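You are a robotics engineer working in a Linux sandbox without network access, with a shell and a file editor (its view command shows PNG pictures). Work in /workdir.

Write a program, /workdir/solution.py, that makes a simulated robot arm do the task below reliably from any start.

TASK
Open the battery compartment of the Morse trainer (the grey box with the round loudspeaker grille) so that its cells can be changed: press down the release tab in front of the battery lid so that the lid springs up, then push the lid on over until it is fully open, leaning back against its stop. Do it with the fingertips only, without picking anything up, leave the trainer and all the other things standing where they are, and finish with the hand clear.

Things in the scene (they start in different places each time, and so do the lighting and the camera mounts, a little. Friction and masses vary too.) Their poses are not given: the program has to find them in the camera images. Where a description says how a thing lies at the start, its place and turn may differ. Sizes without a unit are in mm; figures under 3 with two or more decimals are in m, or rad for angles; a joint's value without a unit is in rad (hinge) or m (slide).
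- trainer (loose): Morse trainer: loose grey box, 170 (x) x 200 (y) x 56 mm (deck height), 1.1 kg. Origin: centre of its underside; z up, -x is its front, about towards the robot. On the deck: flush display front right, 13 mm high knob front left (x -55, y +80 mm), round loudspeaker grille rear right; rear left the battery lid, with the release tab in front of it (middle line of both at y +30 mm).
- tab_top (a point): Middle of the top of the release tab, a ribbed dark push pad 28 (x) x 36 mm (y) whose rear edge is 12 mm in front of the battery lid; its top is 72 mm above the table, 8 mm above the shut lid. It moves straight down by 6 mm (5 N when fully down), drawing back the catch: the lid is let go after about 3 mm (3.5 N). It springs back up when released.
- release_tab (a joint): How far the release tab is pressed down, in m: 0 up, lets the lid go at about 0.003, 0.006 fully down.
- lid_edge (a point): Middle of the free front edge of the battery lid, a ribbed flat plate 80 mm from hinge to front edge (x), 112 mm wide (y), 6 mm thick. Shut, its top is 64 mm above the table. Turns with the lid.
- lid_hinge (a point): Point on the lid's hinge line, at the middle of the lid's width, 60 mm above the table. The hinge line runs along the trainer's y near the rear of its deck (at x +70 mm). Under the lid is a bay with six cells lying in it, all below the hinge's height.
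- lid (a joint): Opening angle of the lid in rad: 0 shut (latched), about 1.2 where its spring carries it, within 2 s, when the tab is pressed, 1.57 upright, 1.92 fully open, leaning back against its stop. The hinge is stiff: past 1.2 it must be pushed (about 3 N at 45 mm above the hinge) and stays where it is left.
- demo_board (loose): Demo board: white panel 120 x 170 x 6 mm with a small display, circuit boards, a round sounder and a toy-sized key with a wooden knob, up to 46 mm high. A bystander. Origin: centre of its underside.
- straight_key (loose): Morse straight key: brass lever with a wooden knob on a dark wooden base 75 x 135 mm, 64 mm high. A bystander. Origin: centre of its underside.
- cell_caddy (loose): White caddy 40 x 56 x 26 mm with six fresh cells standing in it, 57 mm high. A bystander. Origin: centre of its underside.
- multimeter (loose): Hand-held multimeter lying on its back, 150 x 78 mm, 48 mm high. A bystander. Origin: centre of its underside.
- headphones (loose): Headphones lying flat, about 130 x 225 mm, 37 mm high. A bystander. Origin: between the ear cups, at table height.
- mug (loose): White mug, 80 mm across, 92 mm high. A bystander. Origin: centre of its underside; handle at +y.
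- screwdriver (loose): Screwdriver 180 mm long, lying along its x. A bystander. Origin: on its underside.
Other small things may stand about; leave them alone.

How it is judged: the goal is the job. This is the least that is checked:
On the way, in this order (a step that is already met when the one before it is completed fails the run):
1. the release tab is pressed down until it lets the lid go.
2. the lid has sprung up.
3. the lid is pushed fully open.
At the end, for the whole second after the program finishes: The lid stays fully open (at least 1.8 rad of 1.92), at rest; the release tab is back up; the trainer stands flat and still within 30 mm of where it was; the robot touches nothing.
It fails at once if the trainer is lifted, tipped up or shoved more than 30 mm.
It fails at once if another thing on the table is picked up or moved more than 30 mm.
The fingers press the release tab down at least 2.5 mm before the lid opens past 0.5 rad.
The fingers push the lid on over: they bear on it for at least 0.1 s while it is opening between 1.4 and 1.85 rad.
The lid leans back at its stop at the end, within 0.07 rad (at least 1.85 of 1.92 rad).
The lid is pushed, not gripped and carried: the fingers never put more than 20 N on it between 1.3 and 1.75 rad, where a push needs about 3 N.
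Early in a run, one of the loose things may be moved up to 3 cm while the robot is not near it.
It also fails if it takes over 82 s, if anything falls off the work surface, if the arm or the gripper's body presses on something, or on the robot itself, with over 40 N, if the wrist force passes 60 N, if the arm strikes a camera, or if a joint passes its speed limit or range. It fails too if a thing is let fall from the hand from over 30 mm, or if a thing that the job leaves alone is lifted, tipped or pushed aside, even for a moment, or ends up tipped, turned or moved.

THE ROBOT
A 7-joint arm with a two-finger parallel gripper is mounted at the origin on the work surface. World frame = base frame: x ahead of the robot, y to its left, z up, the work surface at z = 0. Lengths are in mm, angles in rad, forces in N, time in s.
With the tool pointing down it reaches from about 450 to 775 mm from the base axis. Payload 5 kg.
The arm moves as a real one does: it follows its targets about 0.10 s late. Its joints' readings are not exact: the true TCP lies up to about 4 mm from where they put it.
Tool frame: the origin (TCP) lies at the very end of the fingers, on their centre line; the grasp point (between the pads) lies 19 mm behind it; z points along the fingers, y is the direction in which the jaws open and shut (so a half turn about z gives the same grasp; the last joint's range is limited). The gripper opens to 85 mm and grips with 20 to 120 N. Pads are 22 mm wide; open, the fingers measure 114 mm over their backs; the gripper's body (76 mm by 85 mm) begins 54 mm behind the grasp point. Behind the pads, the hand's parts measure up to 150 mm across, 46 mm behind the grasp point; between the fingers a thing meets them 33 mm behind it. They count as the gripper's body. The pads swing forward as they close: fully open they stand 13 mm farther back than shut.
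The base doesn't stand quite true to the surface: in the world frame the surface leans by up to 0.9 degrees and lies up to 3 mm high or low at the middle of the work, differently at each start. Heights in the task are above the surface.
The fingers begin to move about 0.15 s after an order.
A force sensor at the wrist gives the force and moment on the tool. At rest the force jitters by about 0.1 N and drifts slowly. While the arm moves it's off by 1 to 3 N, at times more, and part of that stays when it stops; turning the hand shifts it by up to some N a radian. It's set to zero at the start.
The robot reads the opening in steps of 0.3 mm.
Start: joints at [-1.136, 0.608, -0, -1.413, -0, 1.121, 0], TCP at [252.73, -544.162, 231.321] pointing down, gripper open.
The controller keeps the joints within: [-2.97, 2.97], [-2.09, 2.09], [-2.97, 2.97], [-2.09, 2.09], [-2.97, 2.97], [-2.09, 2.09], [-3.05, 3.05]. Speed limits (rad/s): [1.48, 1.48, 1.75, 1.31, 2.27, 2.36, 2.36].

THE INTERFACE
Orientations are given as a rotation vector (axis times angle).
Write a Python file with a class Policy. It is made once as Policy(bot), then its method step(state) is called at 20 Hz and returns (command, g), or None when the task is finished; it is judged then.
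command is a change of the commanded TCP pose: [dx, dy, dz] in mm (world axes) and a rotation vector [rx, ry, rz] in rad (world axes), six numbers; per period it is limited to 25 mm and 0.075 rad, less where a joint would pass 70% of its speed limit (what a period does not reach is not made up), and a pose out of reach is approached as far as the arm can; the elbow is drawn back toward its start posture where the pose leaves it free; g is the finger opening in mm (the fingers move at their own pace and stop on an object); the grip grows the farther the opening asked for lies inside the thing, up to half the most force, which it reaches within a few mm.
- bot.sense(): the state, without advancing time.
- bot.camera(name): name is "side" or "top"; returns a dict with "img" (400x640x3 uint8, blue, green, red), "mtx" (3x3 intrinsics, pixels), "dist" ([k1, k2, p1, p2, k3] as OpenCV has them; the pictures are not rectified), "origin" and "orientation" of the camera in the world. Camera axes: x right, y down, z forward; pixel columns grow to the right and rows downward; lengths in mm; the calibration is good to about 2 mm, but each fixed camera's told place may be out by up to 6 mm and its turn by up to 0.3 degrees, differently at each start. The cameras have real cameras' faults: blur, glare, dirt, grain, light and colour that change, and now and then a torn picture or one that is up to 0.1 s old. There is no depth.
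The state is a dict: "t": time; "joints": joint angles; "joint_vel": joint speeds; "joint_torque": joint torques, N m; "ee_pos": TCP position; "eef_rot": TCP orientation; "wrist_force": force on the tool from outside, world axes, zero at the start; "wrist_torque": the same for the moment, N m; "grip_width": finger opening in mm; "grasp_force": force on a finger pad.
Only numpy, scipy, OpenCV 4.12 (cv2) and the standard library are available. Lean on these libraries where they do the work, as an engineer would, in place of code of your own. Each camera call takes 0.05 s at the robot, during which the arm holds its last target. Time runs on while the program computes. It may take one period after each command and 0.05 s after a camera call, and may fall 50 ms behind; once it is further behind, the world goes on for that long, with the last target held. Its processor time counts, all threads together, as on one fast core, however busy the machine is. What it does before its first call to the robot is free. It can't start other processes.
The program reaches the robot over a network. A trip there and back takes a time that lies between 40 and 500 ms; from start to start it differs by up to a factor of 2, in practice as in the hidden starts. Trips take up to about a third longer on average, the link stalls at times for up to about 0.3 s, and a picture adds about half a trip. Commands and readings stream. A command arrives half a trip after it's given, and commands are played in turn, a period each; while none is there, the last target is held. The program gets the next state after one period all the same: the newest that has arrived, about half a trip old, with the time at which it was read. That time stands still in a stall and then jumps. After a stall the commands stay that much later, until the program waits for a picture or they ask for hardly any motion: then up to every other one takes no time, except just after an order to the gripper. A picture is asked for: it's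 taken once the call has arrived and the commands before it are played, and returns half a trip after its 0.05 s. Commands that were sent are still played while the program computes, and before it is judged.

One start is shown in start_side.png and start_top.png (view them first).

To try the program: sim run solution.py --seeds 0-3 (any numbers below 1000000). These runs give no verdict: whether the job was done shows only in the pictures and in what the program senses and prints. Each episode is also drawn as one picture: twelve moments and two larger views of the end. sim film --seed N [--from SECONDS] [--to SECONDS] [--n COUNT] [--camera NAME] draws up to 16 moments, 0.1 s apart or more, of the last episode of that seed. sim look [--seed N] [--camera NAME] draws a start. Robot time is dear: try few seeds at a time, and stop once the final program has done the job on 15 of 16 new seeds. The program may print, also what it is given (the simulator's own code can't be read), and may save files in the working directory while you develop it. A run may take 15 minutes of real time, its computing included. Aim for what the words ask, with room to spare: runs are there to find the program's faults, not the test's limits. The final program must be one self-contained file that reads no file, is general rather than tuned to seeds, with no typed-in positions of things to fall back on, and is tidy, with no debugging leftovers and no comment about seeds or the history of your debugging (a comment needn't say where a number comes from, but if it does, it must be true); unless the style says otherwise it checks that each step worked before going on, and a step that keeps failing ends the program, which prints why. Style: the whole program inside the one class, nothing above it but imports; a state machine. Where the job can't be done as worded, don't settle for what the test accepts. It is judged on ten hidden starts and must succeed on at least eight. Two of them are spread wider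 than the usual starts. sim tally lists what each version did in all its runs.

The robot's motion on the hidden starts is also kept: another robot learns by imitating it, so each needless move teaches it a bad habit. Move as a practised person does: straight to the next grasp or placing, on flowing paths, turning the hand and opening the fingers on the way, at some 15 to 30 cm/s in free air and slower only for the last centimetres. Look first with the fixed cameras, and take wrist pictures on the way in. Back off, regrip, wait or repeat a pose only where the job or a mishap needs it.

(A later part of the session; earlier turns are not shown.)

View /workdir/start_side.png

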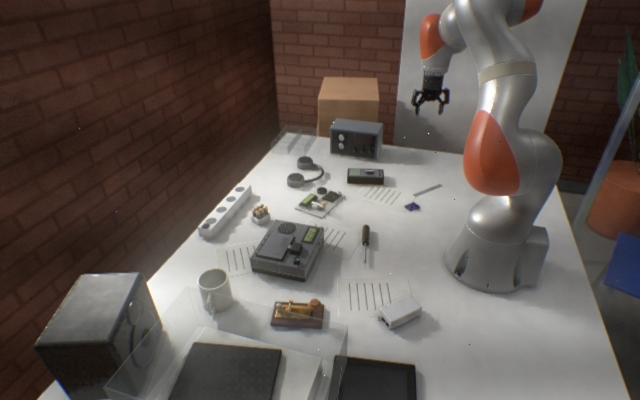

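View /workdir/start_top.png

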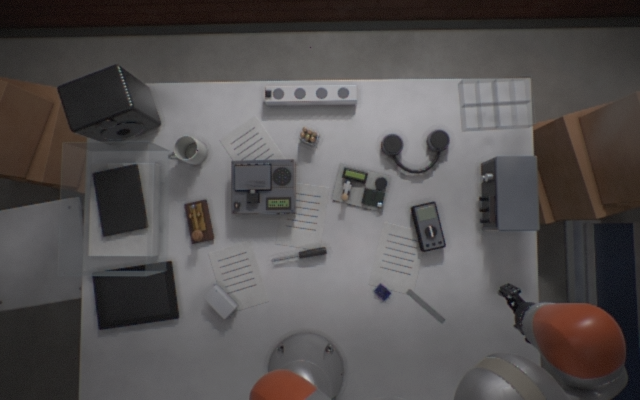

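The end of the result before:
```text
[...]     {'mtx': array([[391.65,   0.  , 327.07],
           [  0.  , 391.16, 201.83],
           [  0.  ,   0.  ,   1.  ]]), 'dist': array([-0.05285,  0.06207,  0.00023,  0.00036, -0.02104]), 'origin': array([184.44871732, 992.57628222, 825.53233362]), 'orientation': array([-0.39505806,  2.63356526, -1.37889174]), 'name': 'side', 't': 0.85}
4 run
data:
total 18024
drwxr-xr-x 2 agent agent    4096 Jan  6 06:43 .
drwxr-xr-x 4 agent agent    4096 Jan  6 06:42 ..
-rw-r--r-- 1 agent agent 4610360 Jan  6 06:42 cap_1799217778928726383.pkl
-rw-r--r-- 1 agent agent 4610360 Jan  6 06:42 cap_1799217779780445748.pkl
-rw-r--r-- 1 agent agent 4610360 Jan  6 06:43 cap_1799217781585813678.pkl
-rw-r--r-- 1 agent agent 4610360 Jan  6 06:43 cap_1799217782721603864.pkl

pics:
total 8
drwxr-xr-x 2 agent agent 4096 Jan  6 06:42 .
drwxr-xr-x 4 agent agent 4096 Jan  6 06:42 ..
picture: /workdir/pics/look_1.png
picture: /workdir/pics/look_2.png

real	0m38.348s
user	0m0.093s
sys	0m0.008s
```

```bash
cd /workdir; cat > util.py <<'E'
import numpy as np, cv2, pickle, glob
from scipy.spatial.transform import Rotation as R
def proj(c,P):
    Rm=R.from_rotvec(c['orientation']).as_matrix()
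    Pc=(np.asarray(P,float).reshape(-1,3)-c['origin'])@Rm
    return cv2.projectPoints(Pc,np.zeros(3),np.zeros(3),c['mtx'],c['dist'])[0].reshape(-1,2)
def ortho(c,z,x0,x1,y0,y1,res):
    xs=np.arange(x1,x0,-res); ys=np.arange(y1,y0,-res)
    X,Y=np.meshgrid(xs,ys,indexing='ij')
    uv=proj(c,np.stack([X,Y,0*X+z],-1)).reshape(*X.shape,2).astype(np.float32)
    return cv2.remap(c['img'],uv[...,0],uv[...,1],cv2.INTER_CUBIC)
E
cat > v.py <<'E'
from util import *
fs=sorted(glob.glob('data/cap_*'))
rows=[];r2=[]
for f in fs:
    d=pickle.load(open(f,'rb'))
    rows.append(np.hstack([d[0]['img'],d[1]['img']]))
    r2.append(np.hstack([ortho(d[i],56,420,820,-250,300,1) for i in (0,1)]))
cv2.imwrite('a.png',np.vstack(rows)); cv2.imwrite('b.png',np.vstack(r2))
E
python3 v.py
```

View /workdir/a.png

View /workdir/b.png

View /workdir/pics/look_1.png

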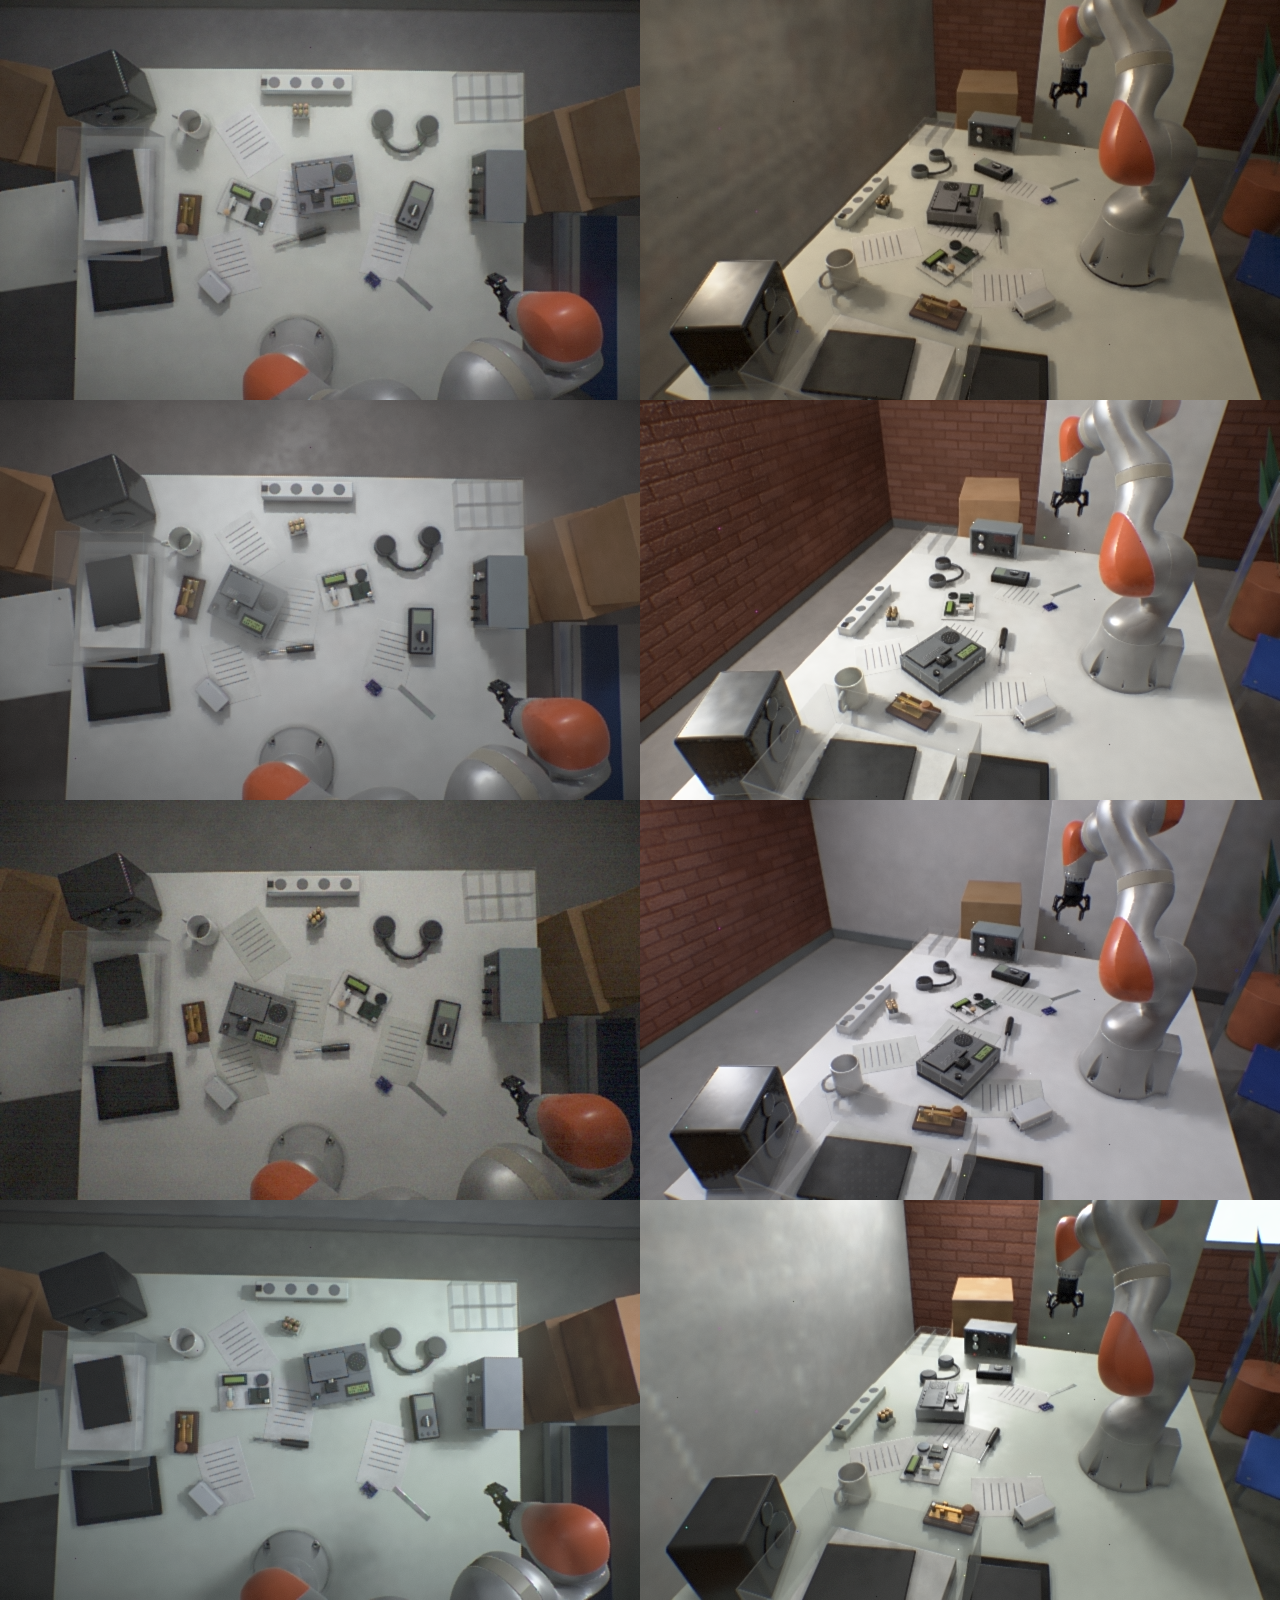

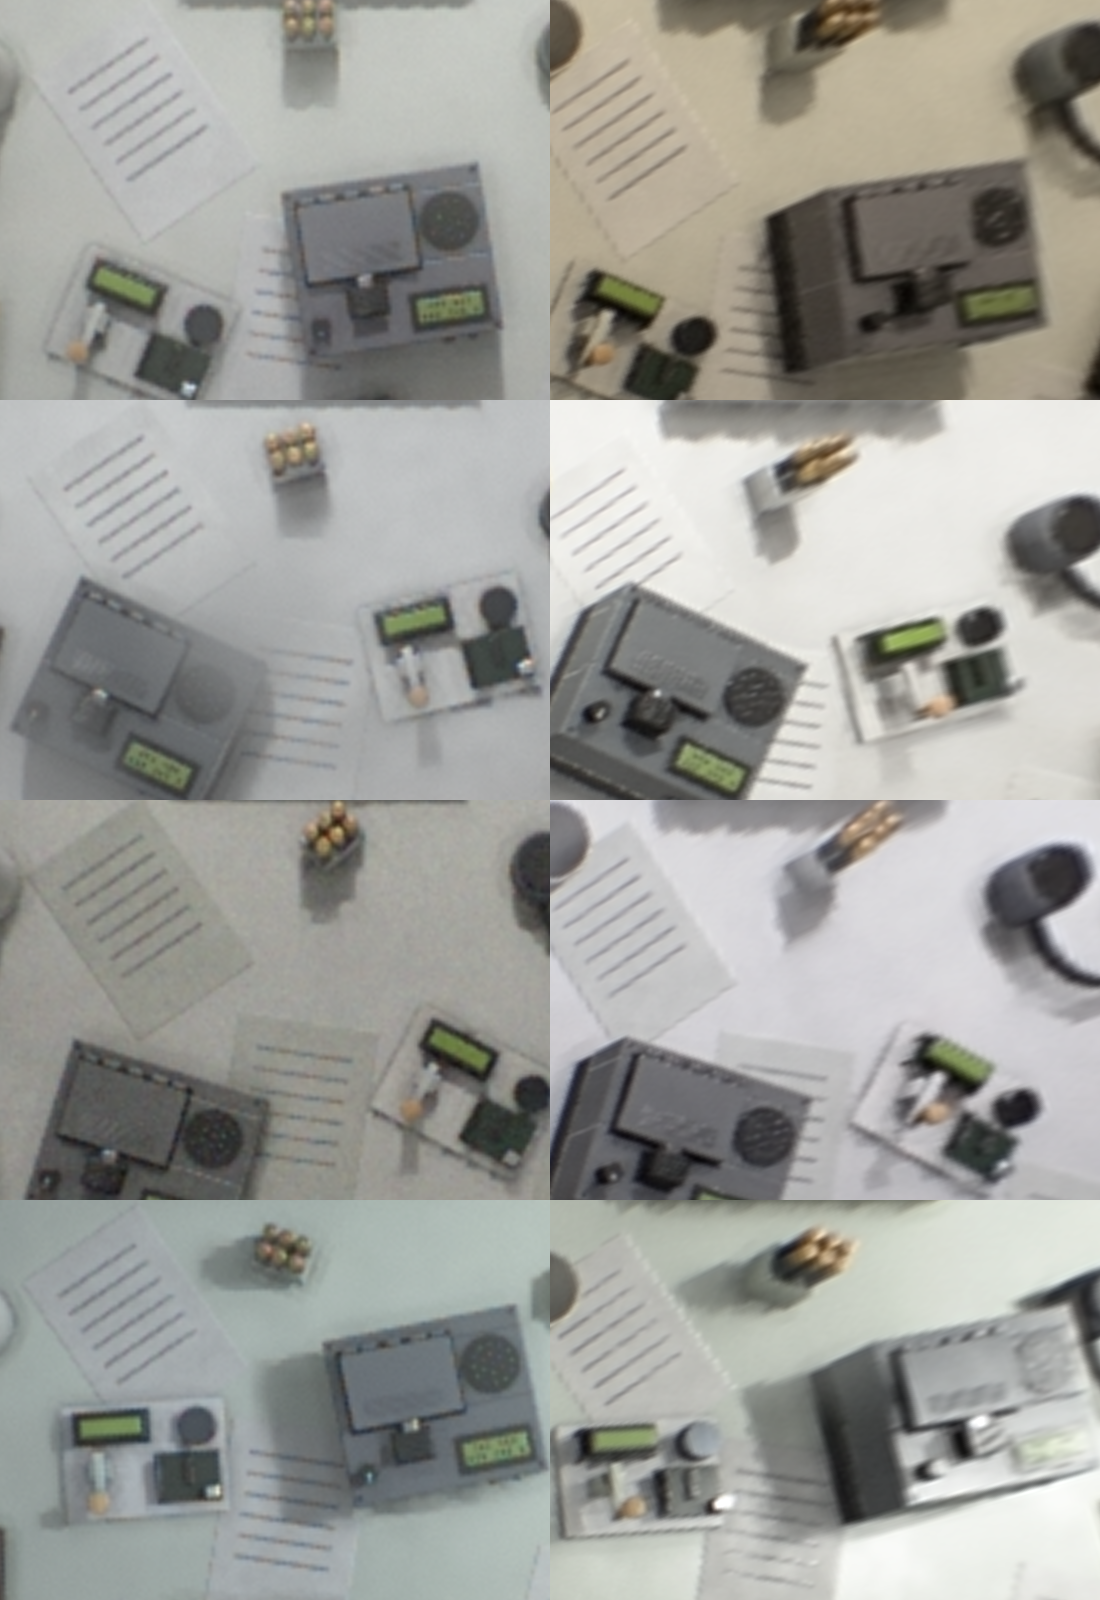

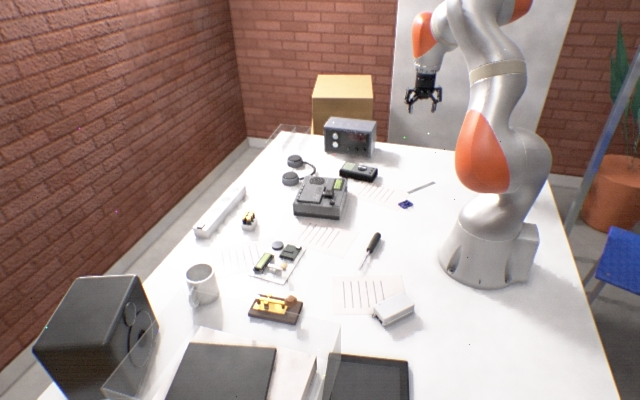

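```bash
cd /workdir; cat > v2.py <<'E'
from util import *
fs=sorted(glob.glob('data/cap_*'))
# hand-read deck corners in b.png (top view): rear-left, rear-right, front-right, front-left
C=[[(283,193),(478,162),(503,330),(308,360)],[(83,577-400),(266,660-400),(195,815-400),(12,730-400)],[(77,1040-800),(270,1100-800),(220,1262-800),(27,1202-800)],[(323,1342-1200),(516,1305-1200),(549,1472-1200),(356,1509-1200)]]
def local(c,pose,z,res=.3):
    xs=np.arange(110,-110,-res); ys=np.arange(125,-125,-res)
    X,Y=np.meshgrid(xs,ys,indexing='ij'); cs,sn=np.cos(pose[2]),np.sin(pose[2])
    uv=proj(c,np.stack([pose[0]+cs*X-sn*Y,pose[1]+sn*X+cs*Y,0*X+z],-1)).reshape(*X.shape,2).astype(np.float32)
    return cv2.remap(c['img'],uv[...,0],uv[...,1],cv2.INTER_CUBIC).astype(np.float32)
acc=[];acs=[]
for f,c in zip(fs,C):
    d=pickle.load(open(f,'rb')); c=np.array(c,float); W=np.stack([820-c[:,1],300-c[:,0]],1)
    m=W.mean(0); v=W[0]+W[1]-W[2]-W[3]; u=W[0]+W[3]-W[1]-W[2]; p=(*m,(np.arctan2(v[1],v[0])+np.arctan2(-u[0],u[1]))/2); print(p)
    a=np.mean([local(d[i],p,56) for i in (0,2,4)],0); acc.append((a-a.mean())/a.std())
    acs.append(np.mean([local(d[i],p,56) for i in (1,3,5)],0))
a=np.clip(np.mean(acc,0)*55+130,0,255).astype(np.uint8)
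b=a.copy()
for x in range(-100,101,20):
    r=int((110-x)/.3); cv2.line(b,(0,r),(900,r),(0,0,255),1); cv2.putText(b,str(x),(0,r),0,.5,(0,255,255))
for y in range(-120,121,20):
    r=int((125-y)/.3); cv2.line(b,(r,0),(r,900),(0,0,255),1); cv2.putText(b,str(y),(r,15),0,.5,(0,255,255))
cv2.imwrite('a.png',np.hstack([a,b]))
cv2.imwrite('b.png',np.vstack([np.hstack([cv2.resize(np.mean([x['img'] for x in d[1::2]],0)[int(uv[1])-50:int(uv[1])+50,int(uv[0])-65:int(uv[0])+65],None,fx=6,fy=6,interpolation=cv2.INTER_CUBIC) for d,uv in [(pickle.load(open(fs[k],'rb')),U) for k,U in row]]) for row in ([(0,(315,203)),(1,(303,260))],[(2,(318,262)),(3,(302,200))])]))
E
python3 v2.py
```

View /workdir/a.png

View /workdir/b.png

```text
(np.float64(558.75), np.float64(-93.0), np.float64(0.15165659798739678))
(np.float64(524.5), np.float64(161.0), np.float64(-0.43116126355094364))
(np.float64(469.0), np.float64(151.5), np.float64(-0.3003876532866983))
(np.float64(613.0), np.float64(-136.0), np.float64(0.19225155700804514))
[ WARN:0@23.698] global loadsave.cpp:1063 imwrite_ Unsupported depth image for selected encoder is fallbacked to CV_8U.
```

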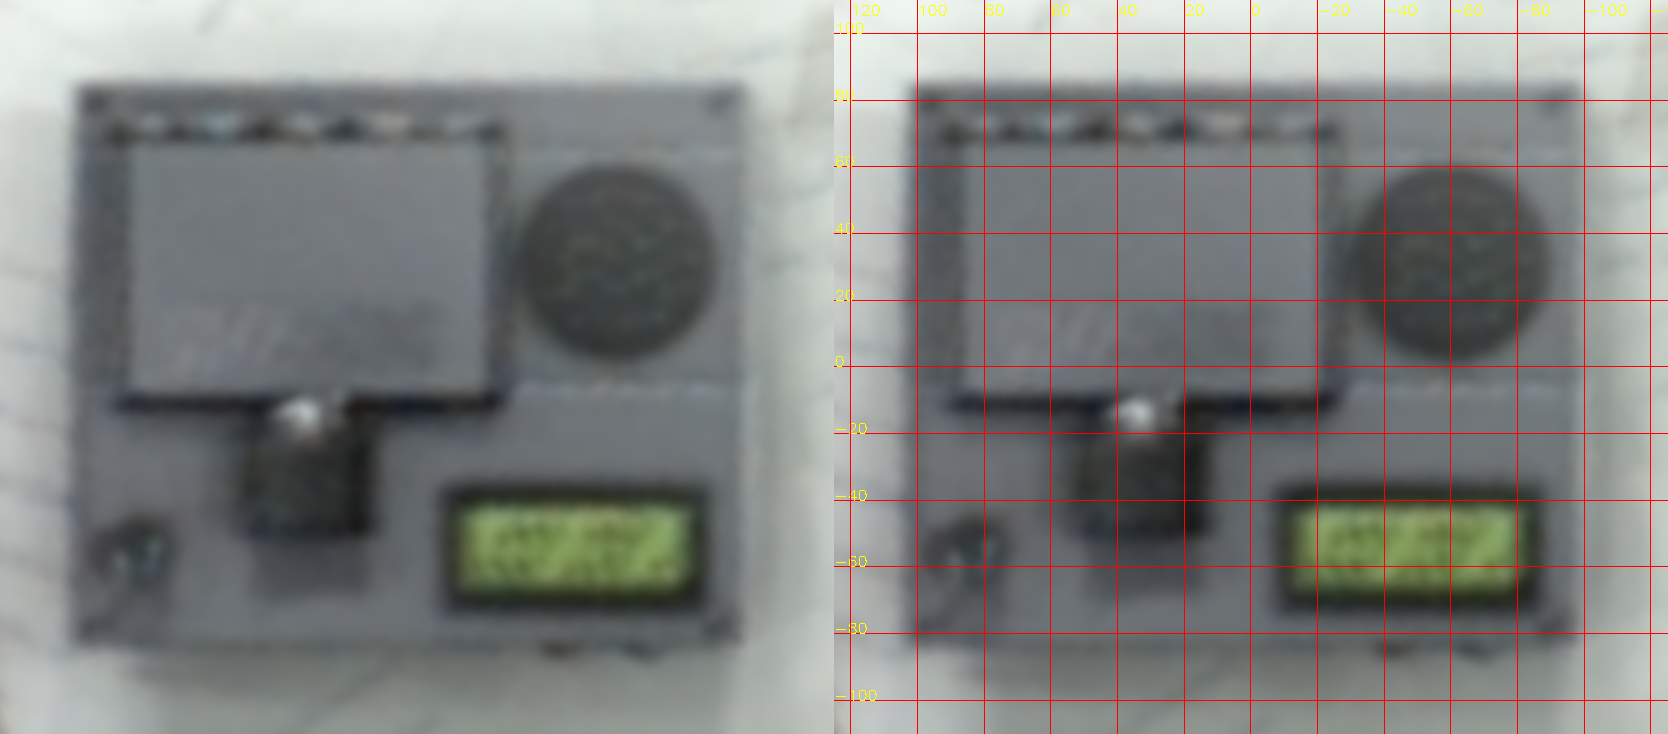

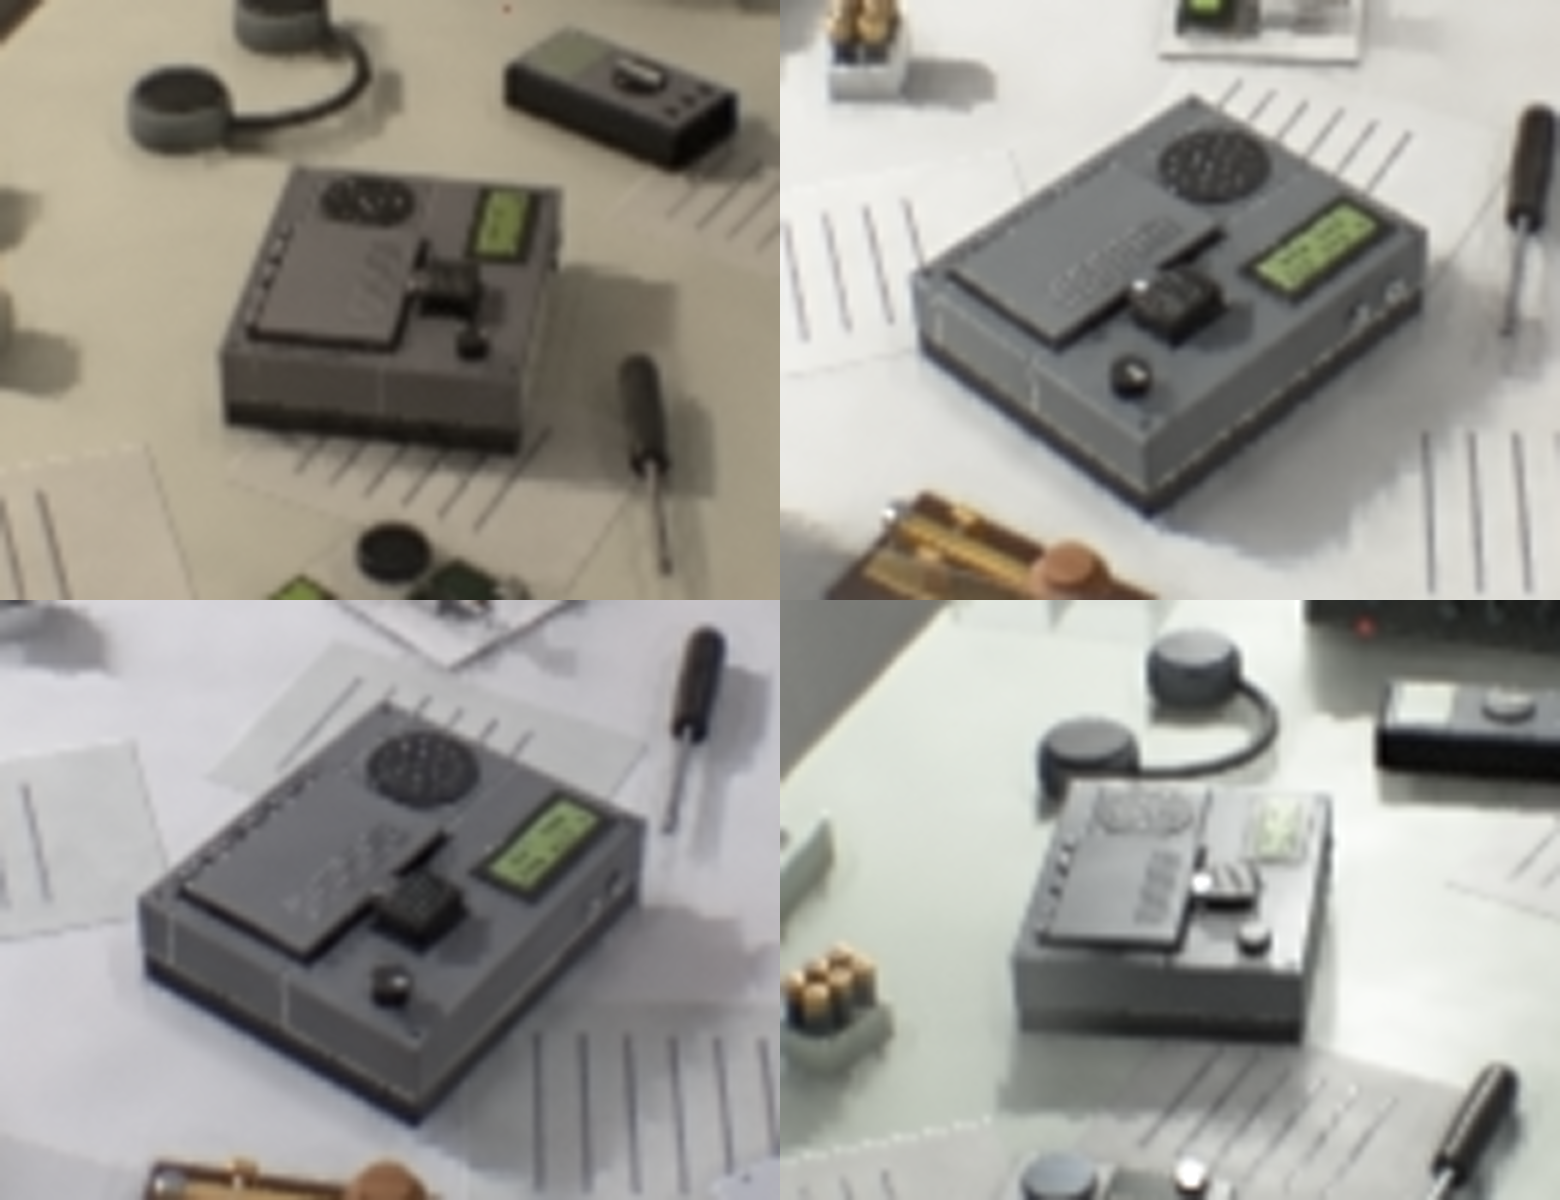

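```bash
cd /workdir; cat > per.py <<'E'
import cv2
import numpy as np
from scipy import ndimage, optimize
from scipy.spatial.transform import Rotation


class Per:
    HALF_X, HALF_Y, DECK = 85.0, 100.0, 56.0
    HINGE = np.array([70.0, 30.0, 60.0])
    TAB = np.array([-36.0, 30.0, 72.0])
    CELL = 3.0
    AREA = (250.0, 900.0, -500.0, 500.0)

    def __init__(self):
        self.yaws = np.arange(-1.26, 1.27, 0.07)
        self.templates = [self.template(y) for y in self.yaws]

    @staticmethod
    def outline(corners, closed=True):
        """Short pieces along a polyline, as rows of (middle, direction)."""
        corners = np.asarray(corners, float)
        ends = np.roll(corners, -1, 0) if closed else corners[1:]
        rows = []
        for a, b in zip(corners, ends):
            length = np.linalg.norm(b - a)
            n = max(1, round(length / 4))
            rows += [np.r_[a + (b - a) * (i + 0.5) / n, (b - a) / length] for i in range(n)]
        return np.array(rows)

    def rectangle(self, x0, x1, y0, y1, z):
        return self.outline([(x0, y0, z), (x1, y0, z), (x1, y1, z), (x0, y1, z)])

    def markings(self):
        a = np.linspace(0, 2 * np.pi, 44, endpoint=False)
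        grille = self.outline(np.c_[31 + 29 * np.cos(a), -62 + 29 * np.sin(a), 0 * a + 57])
        glass = self.rectangle(-67, -42, -84, -15, 57)
        glass[:, 3:] *= -1
        bezel = self.rectangle(-73.5, -35.5, -90, -9, 57)
        return np.vstack([grille, glass, bezel])

    def template(self, yaw):
        e = np.vstack([self.markings(), self.rectangle(-50, -22, 12, 48, 72),
                       self.rectangle(-85, 85, -100, 100, 56)])
        rot = Rotation.from_rotvec([0, 0, yaw]).as_matrix()
        p, d = e[:, :3] @ rot.T, e[:, 3:] @ rot.T
        half = 46
        out = np.zeros((2 * half + 1, 2 * half + 1, 2), np.float32)
        i, j = np.round(p[:, :2] / self.CELL + half).astype(int).T
        np.add.at(out, (i, j), np.c_[d[:, 1], -d[:, 0]] / len(e))
        return cv2.GaussianBlur(out, (0, 0), 0.8)

    @staticmethod
    def project(view, points):
        p = (points - view["origin"]) @ view["rot"]
        x, y = p[..., 0] / p[..., 2], p[..., 1] / p[..., 2]
        k1, k2, p1, p2, k3 = view["dist"]
        r = x * x + y * y
        k = 1 + r * (k1 + r * (k2 + r * k3))
        u = x * k + 2 * p1 * x * y + p2 * (r + 2 * x * x)
        v = y * k + p1 * (r + 2 * y * y) + 2 * p2 * x * y
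        m = view["mtx"]
        return np.stack([m[0, 0] * u + m[0, 2], m[1, 1] * v + m[1, 2]], -1)

    @staticmethod
    def slopes(grey, floor):
        g = np.dstack([cv2.Sobel(grey, cv2.CV_32F, 1, 0), cv2.Sobel(grey, cv2.CV_32F, 0, 1)]) / 8
        return g / np.sqrt((g * g).sum(2, keepdims=True) + floor ** 2)

    def prepare(self, shot):
        view = dict(shot)
        view["rot"] = Rotation.from_rotvec(shot["orientation"]).as_matrix()
        grey = cv2.cvtColor(shot["img"], cv2.COLOR_BGR2GRAY).astype(np.float32)
        view["grey"] = cv2.GaussianBlur(np.log(grey + 20), (0, 0), 0.6)
        view["slope"] = self.slopes(view["grey"], 0.06)
        return view

    def search(self, view, area=None, yaws=None):
        x0, x1, y0, y1 = area or self.AREA
        xs, ys = np.arange(x0, x1, self.CELL), np.arange(y0, y1, self.CELL)
        x, y = np.meshgrid(xs, ys, indexing="ij")
        uv = self.project(view, np.dstack([x, y, 0 * x + self.DECK])).astype(np.float32)
        plan = cv2.remap(view["grey"], uv, None, cv2.INTER_LINEAR, borderMode=cv2.BORDER_REPLICATE)
        slope = np.ascontiguousarray(self.slopes(plan, 0.03)[..., ::-1])
        return np.array([cv2.matchTemplate(slope, t, cv2.TM_CCORR) for t in self.templates]), xs[46:], ys[46:]

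    def box_edges(self, eye):
        c = np.array([(-85, -100), (85, -100), (85, 100), (-85, 100)], float)
        faces = [eye[1] < -100, eye[0] > 85, eye[1] > 100, eye[0] < -85]
        rows = []
        for i in range(4):
            a, b = c[i], c[(i + 1) % 4]
            z = 0 if faces[i] else 56
            rows.append(self.outline([(*a, z), (*b, z)], False))
            if faces[i] != faces[i - 1]:
                ends = [(*a, 56), (*a, 0)]
                rows.append(self.outline(ends if faces[i] else ends[::-1], False))
        return np.vstack(rows)

    @staticmethod
    def to_world(pose, points):
        c, s = np.cos(pose[2]), np.sin(pose[2])
        return np.asarray(points) @ np.array([[c, s, 0], [-s, c, 0], [0, 0, 1]]) + [pose[0], pose[1], 0]

    def response(self, view, pose, edges):
        a, b = self.project(view, self.to_world(pose, np.array([edges[:, :3], edges[:, :3] + edges[:, 3:]])))
        d = b - a
        d /= np.linalg.norm(d, axis=1, keepdims=True)
        gu, gv = (ndimage.map_coordinates(view["slope"][..., k], a.T[::-1], order=1) for k in (0, 1))
        return gv * d[:, 0] - gu * d[:, 1]

    def fit(self, view, pose):
        eye = Rotation.from_rotvec([0, 0, -pose[2]]).apply(view["origin"] - [pose[0], pose[1], 0])
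        edges = np.vstack([self.markings(), self.box_edges(eye)])
        scale = np.array([1, 1, 0.01])
        res = optimize.minimize(lambda q: -self.response(view, pose + q * scale, edges).mean(), np.zeros(3),
                                method="Nelder-Mead",
                                options=dict(initial_simplex=np.vstack([np.zeros(3), 2.5 * np.eye(3)]), xatol=0.1, fatol=1e-3))
        self.last = edges
        return pose + res.x * scale, -res.fun
E
cat > t1.py <<'E'
from util import *
from per import Per
import time,sys
cv2.setNumThreads(1)
P=Per(); ims=[]
for f in sorted(glob.glob('data/cap_*')):
    d=pickle.load(open(f,'rb')); row=[]
    for c in d[:4]:
        t=time.time(); v=P.prepare(c); S,xs,ys=P.search(v); k,i,j=np.unravel_index(S.argmax(),S.shape); t1=time.time()
        p0=np.array([xs[i],ys[j],P.yaws[k]]); S2=S.max(0); S2[max(i-12,0):i+12,max(j-12,0):j+12]=0
        p,s=P.fit(v,p0)
        print(c['name'],p0.round(2),'%.2f %.2f'%(S.max(),S2.max()),p.round(3),'%.2f'%s,'%.2f %.2f'%(t1-t,time.time()-t1))
        uv=P.project(v,P.to_world(p,P.last[:,:3])); m=uv.mean(0).astype(int)-[60,50]
        im=cv2.resize(c['img'][m[1]:m[1]+100,m[0]:m[0]+120],None,fx=4,fy=4,interpolation=cv2.INTER_CUBIC)
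        for q in (uv-m+.5)*4-.5: cv2.circle(im,tuple(np.round(q).astype(int)),1,(0,0,255),-1)
        row.append(im)
    ims.append(np.hstack(row[:2])); print()
cv2.imwrite('a.png',np.vstack([np.hstack(ims[i:i+2]) for i in range(0,len(ims),2)]))
E
python3 t1.py
```

View /workdir/a.png

```text
top [ 5.59e+02 -9.20e+01  1.40e-01] 0.64 0.33 [ 5.57895e+02 -9.19390e+01  1.64000e-01] 0.70 1.66 0.04
side [ 5.62e+02 -9.20e+01  1.40e-01] 0.63 0.33 [ 5.62228e+02 -8.86750e+01  1.60000e-01] 0.78 1.59 0.05
top [ 5.56e+02 -9.20e+01  2.10e-01] 0.64 0.33 [ 5.57786e+02 -9.18340e+01  1.67000e-01] 0.69 1.50 0.03
side [ 5.62e+02 -9.20e+01  1.40e-01] 0.62 0.33 [ 5.62389e+02 -8.86430e+01  1.59000e-01] 0.77 1.10 0.02

top [ 5.23e+02  1.66e+02 -4.20e-01] 0.56 0.35 [ 5.23846e+02  1.63154e+02 -4.42000e-01] 0.54 1.10 0.03
side [ 5.20e+02  1.63e+02 -4.20e-01] 0.48 0.32 [ 5.21703e+02  1.65715e+02 -4.21000e-01] 0.88 1.10 0.03
top [ 5.23e+02  1.66e+02 -4.20e-01] 0.55 0.35 [ 5.23811e+02  1.63182e+02 -4.42000e-01] 0.54 1.45 0.05
side [ 5.20e+02  1.63e+02 -4.20e-01] 0.48 0.32 [ 5.21689e+02  1.65716e+02 -4.22000e-01] 0.88 1.53 0.04

top [ 4.69e+02  1.57e+02 -2.80e-01] 0.67 0.35 [ 4.69404e+02  1.54334e+02 -2.99000e-01] 0.76 1.29 0.03
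side [ 4.72e+02  1.54e+02 -2.80e-01] 0.45 0.36 [ 4.72800e+02  1.55211e+02 -2.99000e-01] 0.90 1.11 0.02
top [ 4.69e+02  1.57e+02 -2.80e-01] 0.66 0.34 [ 4.69355e+02  1.54392e+02 -2.99000e-01] 0.76 1.05 0.02
side [ 4.72e+02  1.54e+02 -2.80e-01] 0.45 0.36 [ 4.72786e+02  1.55291e+02 -2.98000e-01] 0.90 1.16 0.04

top [ 6.13e+02 -1.34e+02  2.10e-01] 0.74 0.32 [ 6.14733e+02 -1.34969e+02  1.94000e-01] 0.74 1.53 0.02
side [ 5.74e+02 -1.40e+01  2.10e-01] 0.41 0.34 [ 5.7278e+02 -1.3347e+01  2.1900e-01] 0.25 1.53 0.05
top [ 6.13e+02 -1.34e+02  2.10e-01] 0.74 0.32 [ 6.14721e+02 -1.34961e+02  1.94000e-01] 0.75 1.49 0.03
side [ 5.74e+02 -1.40e+01  2.10e-01] 0.40 0.34 [ 5.72803e+02 -1.32970e+01  2.19000e-01] 0.25 1.49 0.03
```

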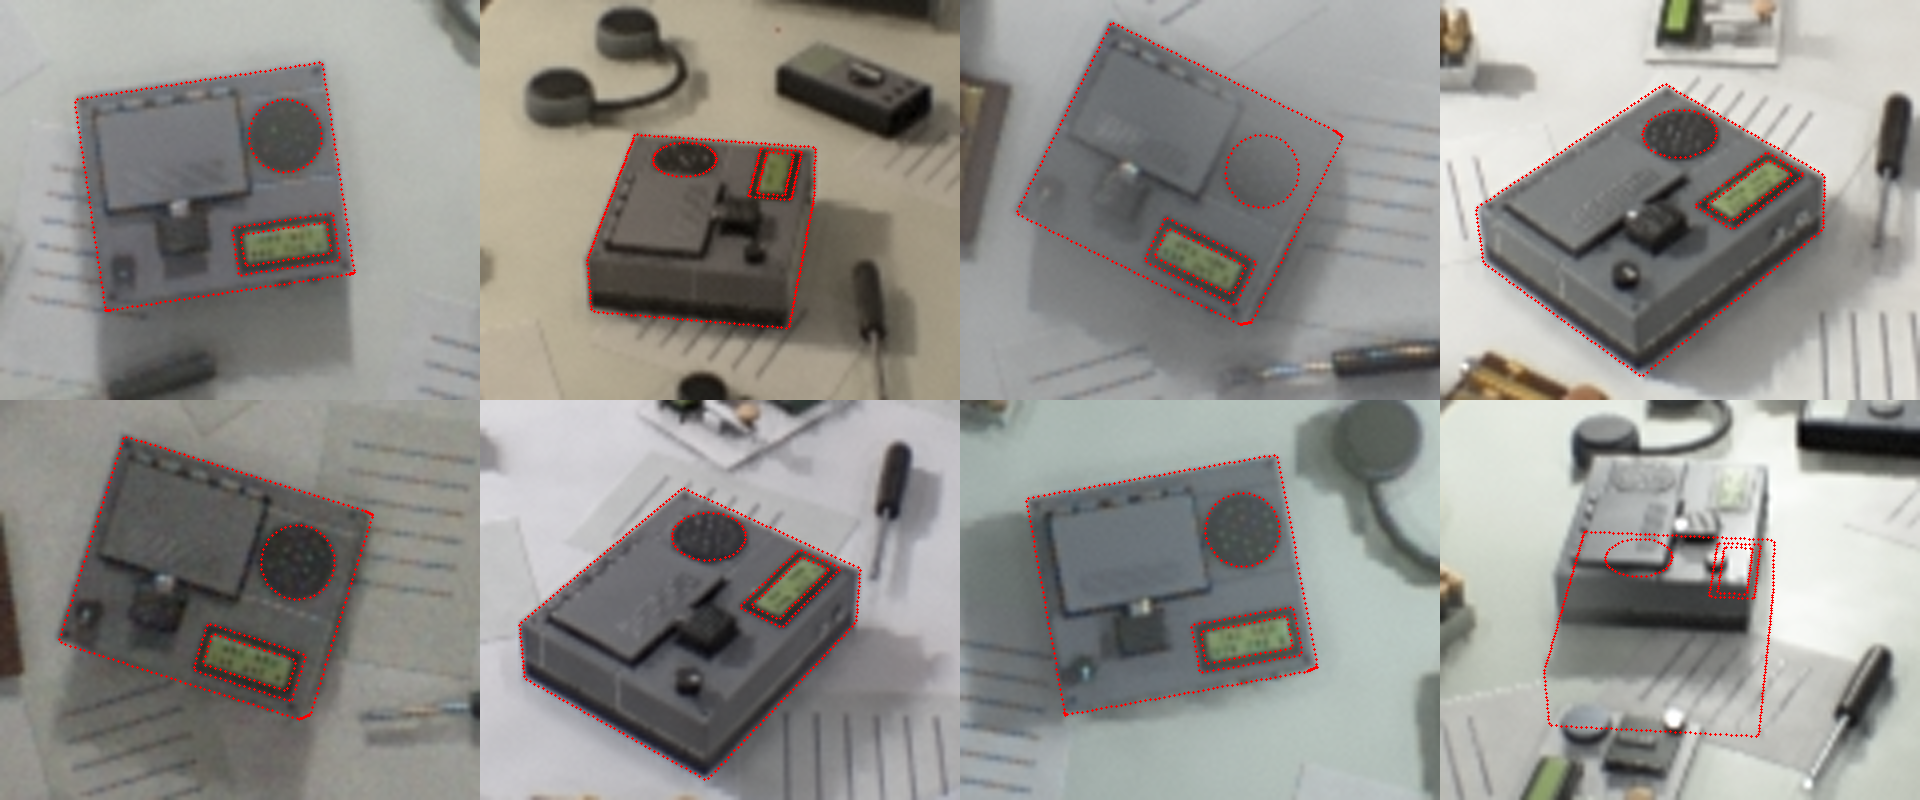

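```bash
cd /workdir; cat > exp.py <<'E'
import sys; sys.path.insert(0,'/workdir')
import numpy as np, pickle, time
from per import Per
from scipy.spatial.transform import Rotation as R
class Policy:
    def __init__(s,bot):
        s.P=Per(); s.P.yaws=s.P.yaws[8:-8:2]; s.P.templates=s.P.templates[8:-8:2]
        s.bot=bot; s.log=[]; s.pics=[]; s.gen=None; s.tag=''
    def cam(s,n):
        c=s.bot.camera(n); s.pics.append(dict(c,name=n,tag=s.tag,t=s.st['t'])); return s.P.prepare(c)
    def line(s,p,v):
        a=s.p.copy(); n=int(np.linalg.norm(p-a)/v*20*1.5)+2
        for u in np.arange(1,n+1)/n: yield a+(p-a)*(3*u*u-2*u**3),s.r
    def run(s):
        P=s.P; s.tag='look'
        v=s.cam('top'); S,xs,ys=P.search(v); k,i,j=np.unravel_index(S.argmax(),S.shape)
        p1,_=P.fit(v,np.array([xs[i],ys[j],P.yaws[k]])); p2,_=P.fit(s.cam('side'),p1); pose=(p1+p2)/2; print(p1,p2)
        W=lambda q:P.to_world(pose,q)
        h=W([-38,30,110]); a=s.p.copy(); r0=s.r; r1=R.from_rotvec([0,0,pose[2]])*R.from_rotvec([np.pi,0,0]); dr=(r1*r0.inv()).as_rotvec()
        cy=lambda p:np.array([np.hypot(*p[:2]),np.arctan2(p[1],p[0]),p[2]])
        A,B=cy(a),cy(h); n=70; s.tag='go'
        for u in np.arange(1,n+1)/n:
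            w=3*u*u-2*u**3; c=A+(B-A)*np.array([w,w,w**4])
            yield np.array([c[0]*np.cos(c[1]),c[0]*np.sin(c[1]),c[2]]),R.from_rotvec(dr*w)*r0
        s.tag='hover'; p3,sc=P.fit(s.cam('side'),p2); print(p3,sc); s.cam('top'); s.pose=pose
        yield from s.line(W([-38,30,86]),60)
        s.tag='down'
        for i in range(10): yield s.p-[0,0,.4],s.r
        f0=s.st['wrist_force'][2]
        while s.st['wrist_force'][2]-f0<5.5 and s.p[2]>55: yield s.p-[0,0,.3],s.r
        s.tag='held'; s.cam('side')
        for i in range(4): yield s.p,s.r
        s.tag='up'; yield from s.line(W([0,30,115]),80)
        s.tag='sprung'; s.cam('side'); s.cam('side'); s.cam('top')
        s.tag='push'; d=W([1,0,0])-W([0,0,0]); F=[]
        for i in range(40): yield s.p+d*1.5,s.r
        s.tag='creep'
        for i in range(120):
            F.append(-s.st['wrist_force']@d)
            if i>20 and F[-1]-np.median(F[10:20])>3: break
            yield s.p+d*.25,s.r
        s.tag='wait'
        for i in range(15): yield s.p,s.r
        s.tag='back'; yield from s.line(s.p-d*15,30)
        yield from s.line(W([0,30,190]),150)
        s.tag='end'; s.cam('side'); s.cam('top')
    def step(s,st):
        s.st=st
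        if s.gen is None: s.p=st['ee_pos'].copy(); s.r=R.from_rotvec(st['eef_rot']); s.gen=s.run()
        try: p,r=next(s.gen)
        except StopIteration:
            pickle.dump(dict(log=s.log,pics=s.pics,pose=s.pose),open('/workdir/data/exp_%d.pkl'%time.time_ns(),'wb')); return None
        c=np.r_[p-s.p,(r*s.r.inv()).as_rotvec()]; s.p,s.r=p,r; s.log.append(dict(st,cmd=p,tag=s.tag))
        return c,0.0
E
sim run exp.py --seeds 0-1; ls pics data; python3 -c "import matplotlib"
```

```text
seed 0: stopped at 9.72 s: the force at the wrist passed 60 N (9.72 s, 0.17 s of it while the program computed)
  peaks (forces smoothed over 0.04 s; joint_speed as a share of its limit): {'wrist_N': 61.32, 'joint_speed': 0.39}
  printed:
    [ 5.23845847e+02  1.63153870e+02 -4.41672937e-01] [ 5.21745179e+02  1.65605440e+02 -4.22636086e-01]
    [ 5.21996949e+02  1.65174816e+02 -4.26922309e-01] 0.73514675645199
seed 1: stopped at 11.02 s: the force at the wrist passed 60 N (11.02 s, 0.17 s of it while the program computed)
  peaks (forces smoothed over 0.04 s; joint_speed as a share of its limit): {'wrist_N': 60.32, 'joint_speed': 0.22}
  printed:
    [ 6.14337116e+02 -1.34975241e+02  1.99981948e-01] [ 6.13357026e+02 -1.32145186e+02  2.23241719e-01]
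    [ 6.13647795e+02 -1.32840163e+02  2.25922154e-01] 0.4073544210183521
seed 0 drawn, picture: /workdir/pics/film_6_0.png
seed 1 drawn, picture: /workdir/pics/film_6_1.png
2 run
data:
cap_1799217778928726383.pkl
cap_1799217779780445748.pkl
cap_1799217781585813678.pkl
cap_1799217782721603864.pkl

pics:
film_6_0.png
film_6_1.png
look_1.png
look_2.png
Traceback (most recent call last):
  File "<string>", line 1, in <module>
    import matplotlib
ModuleNotFoundError: No module named 'matplotlib'
```

View /workdir/pics/film_6_0.png

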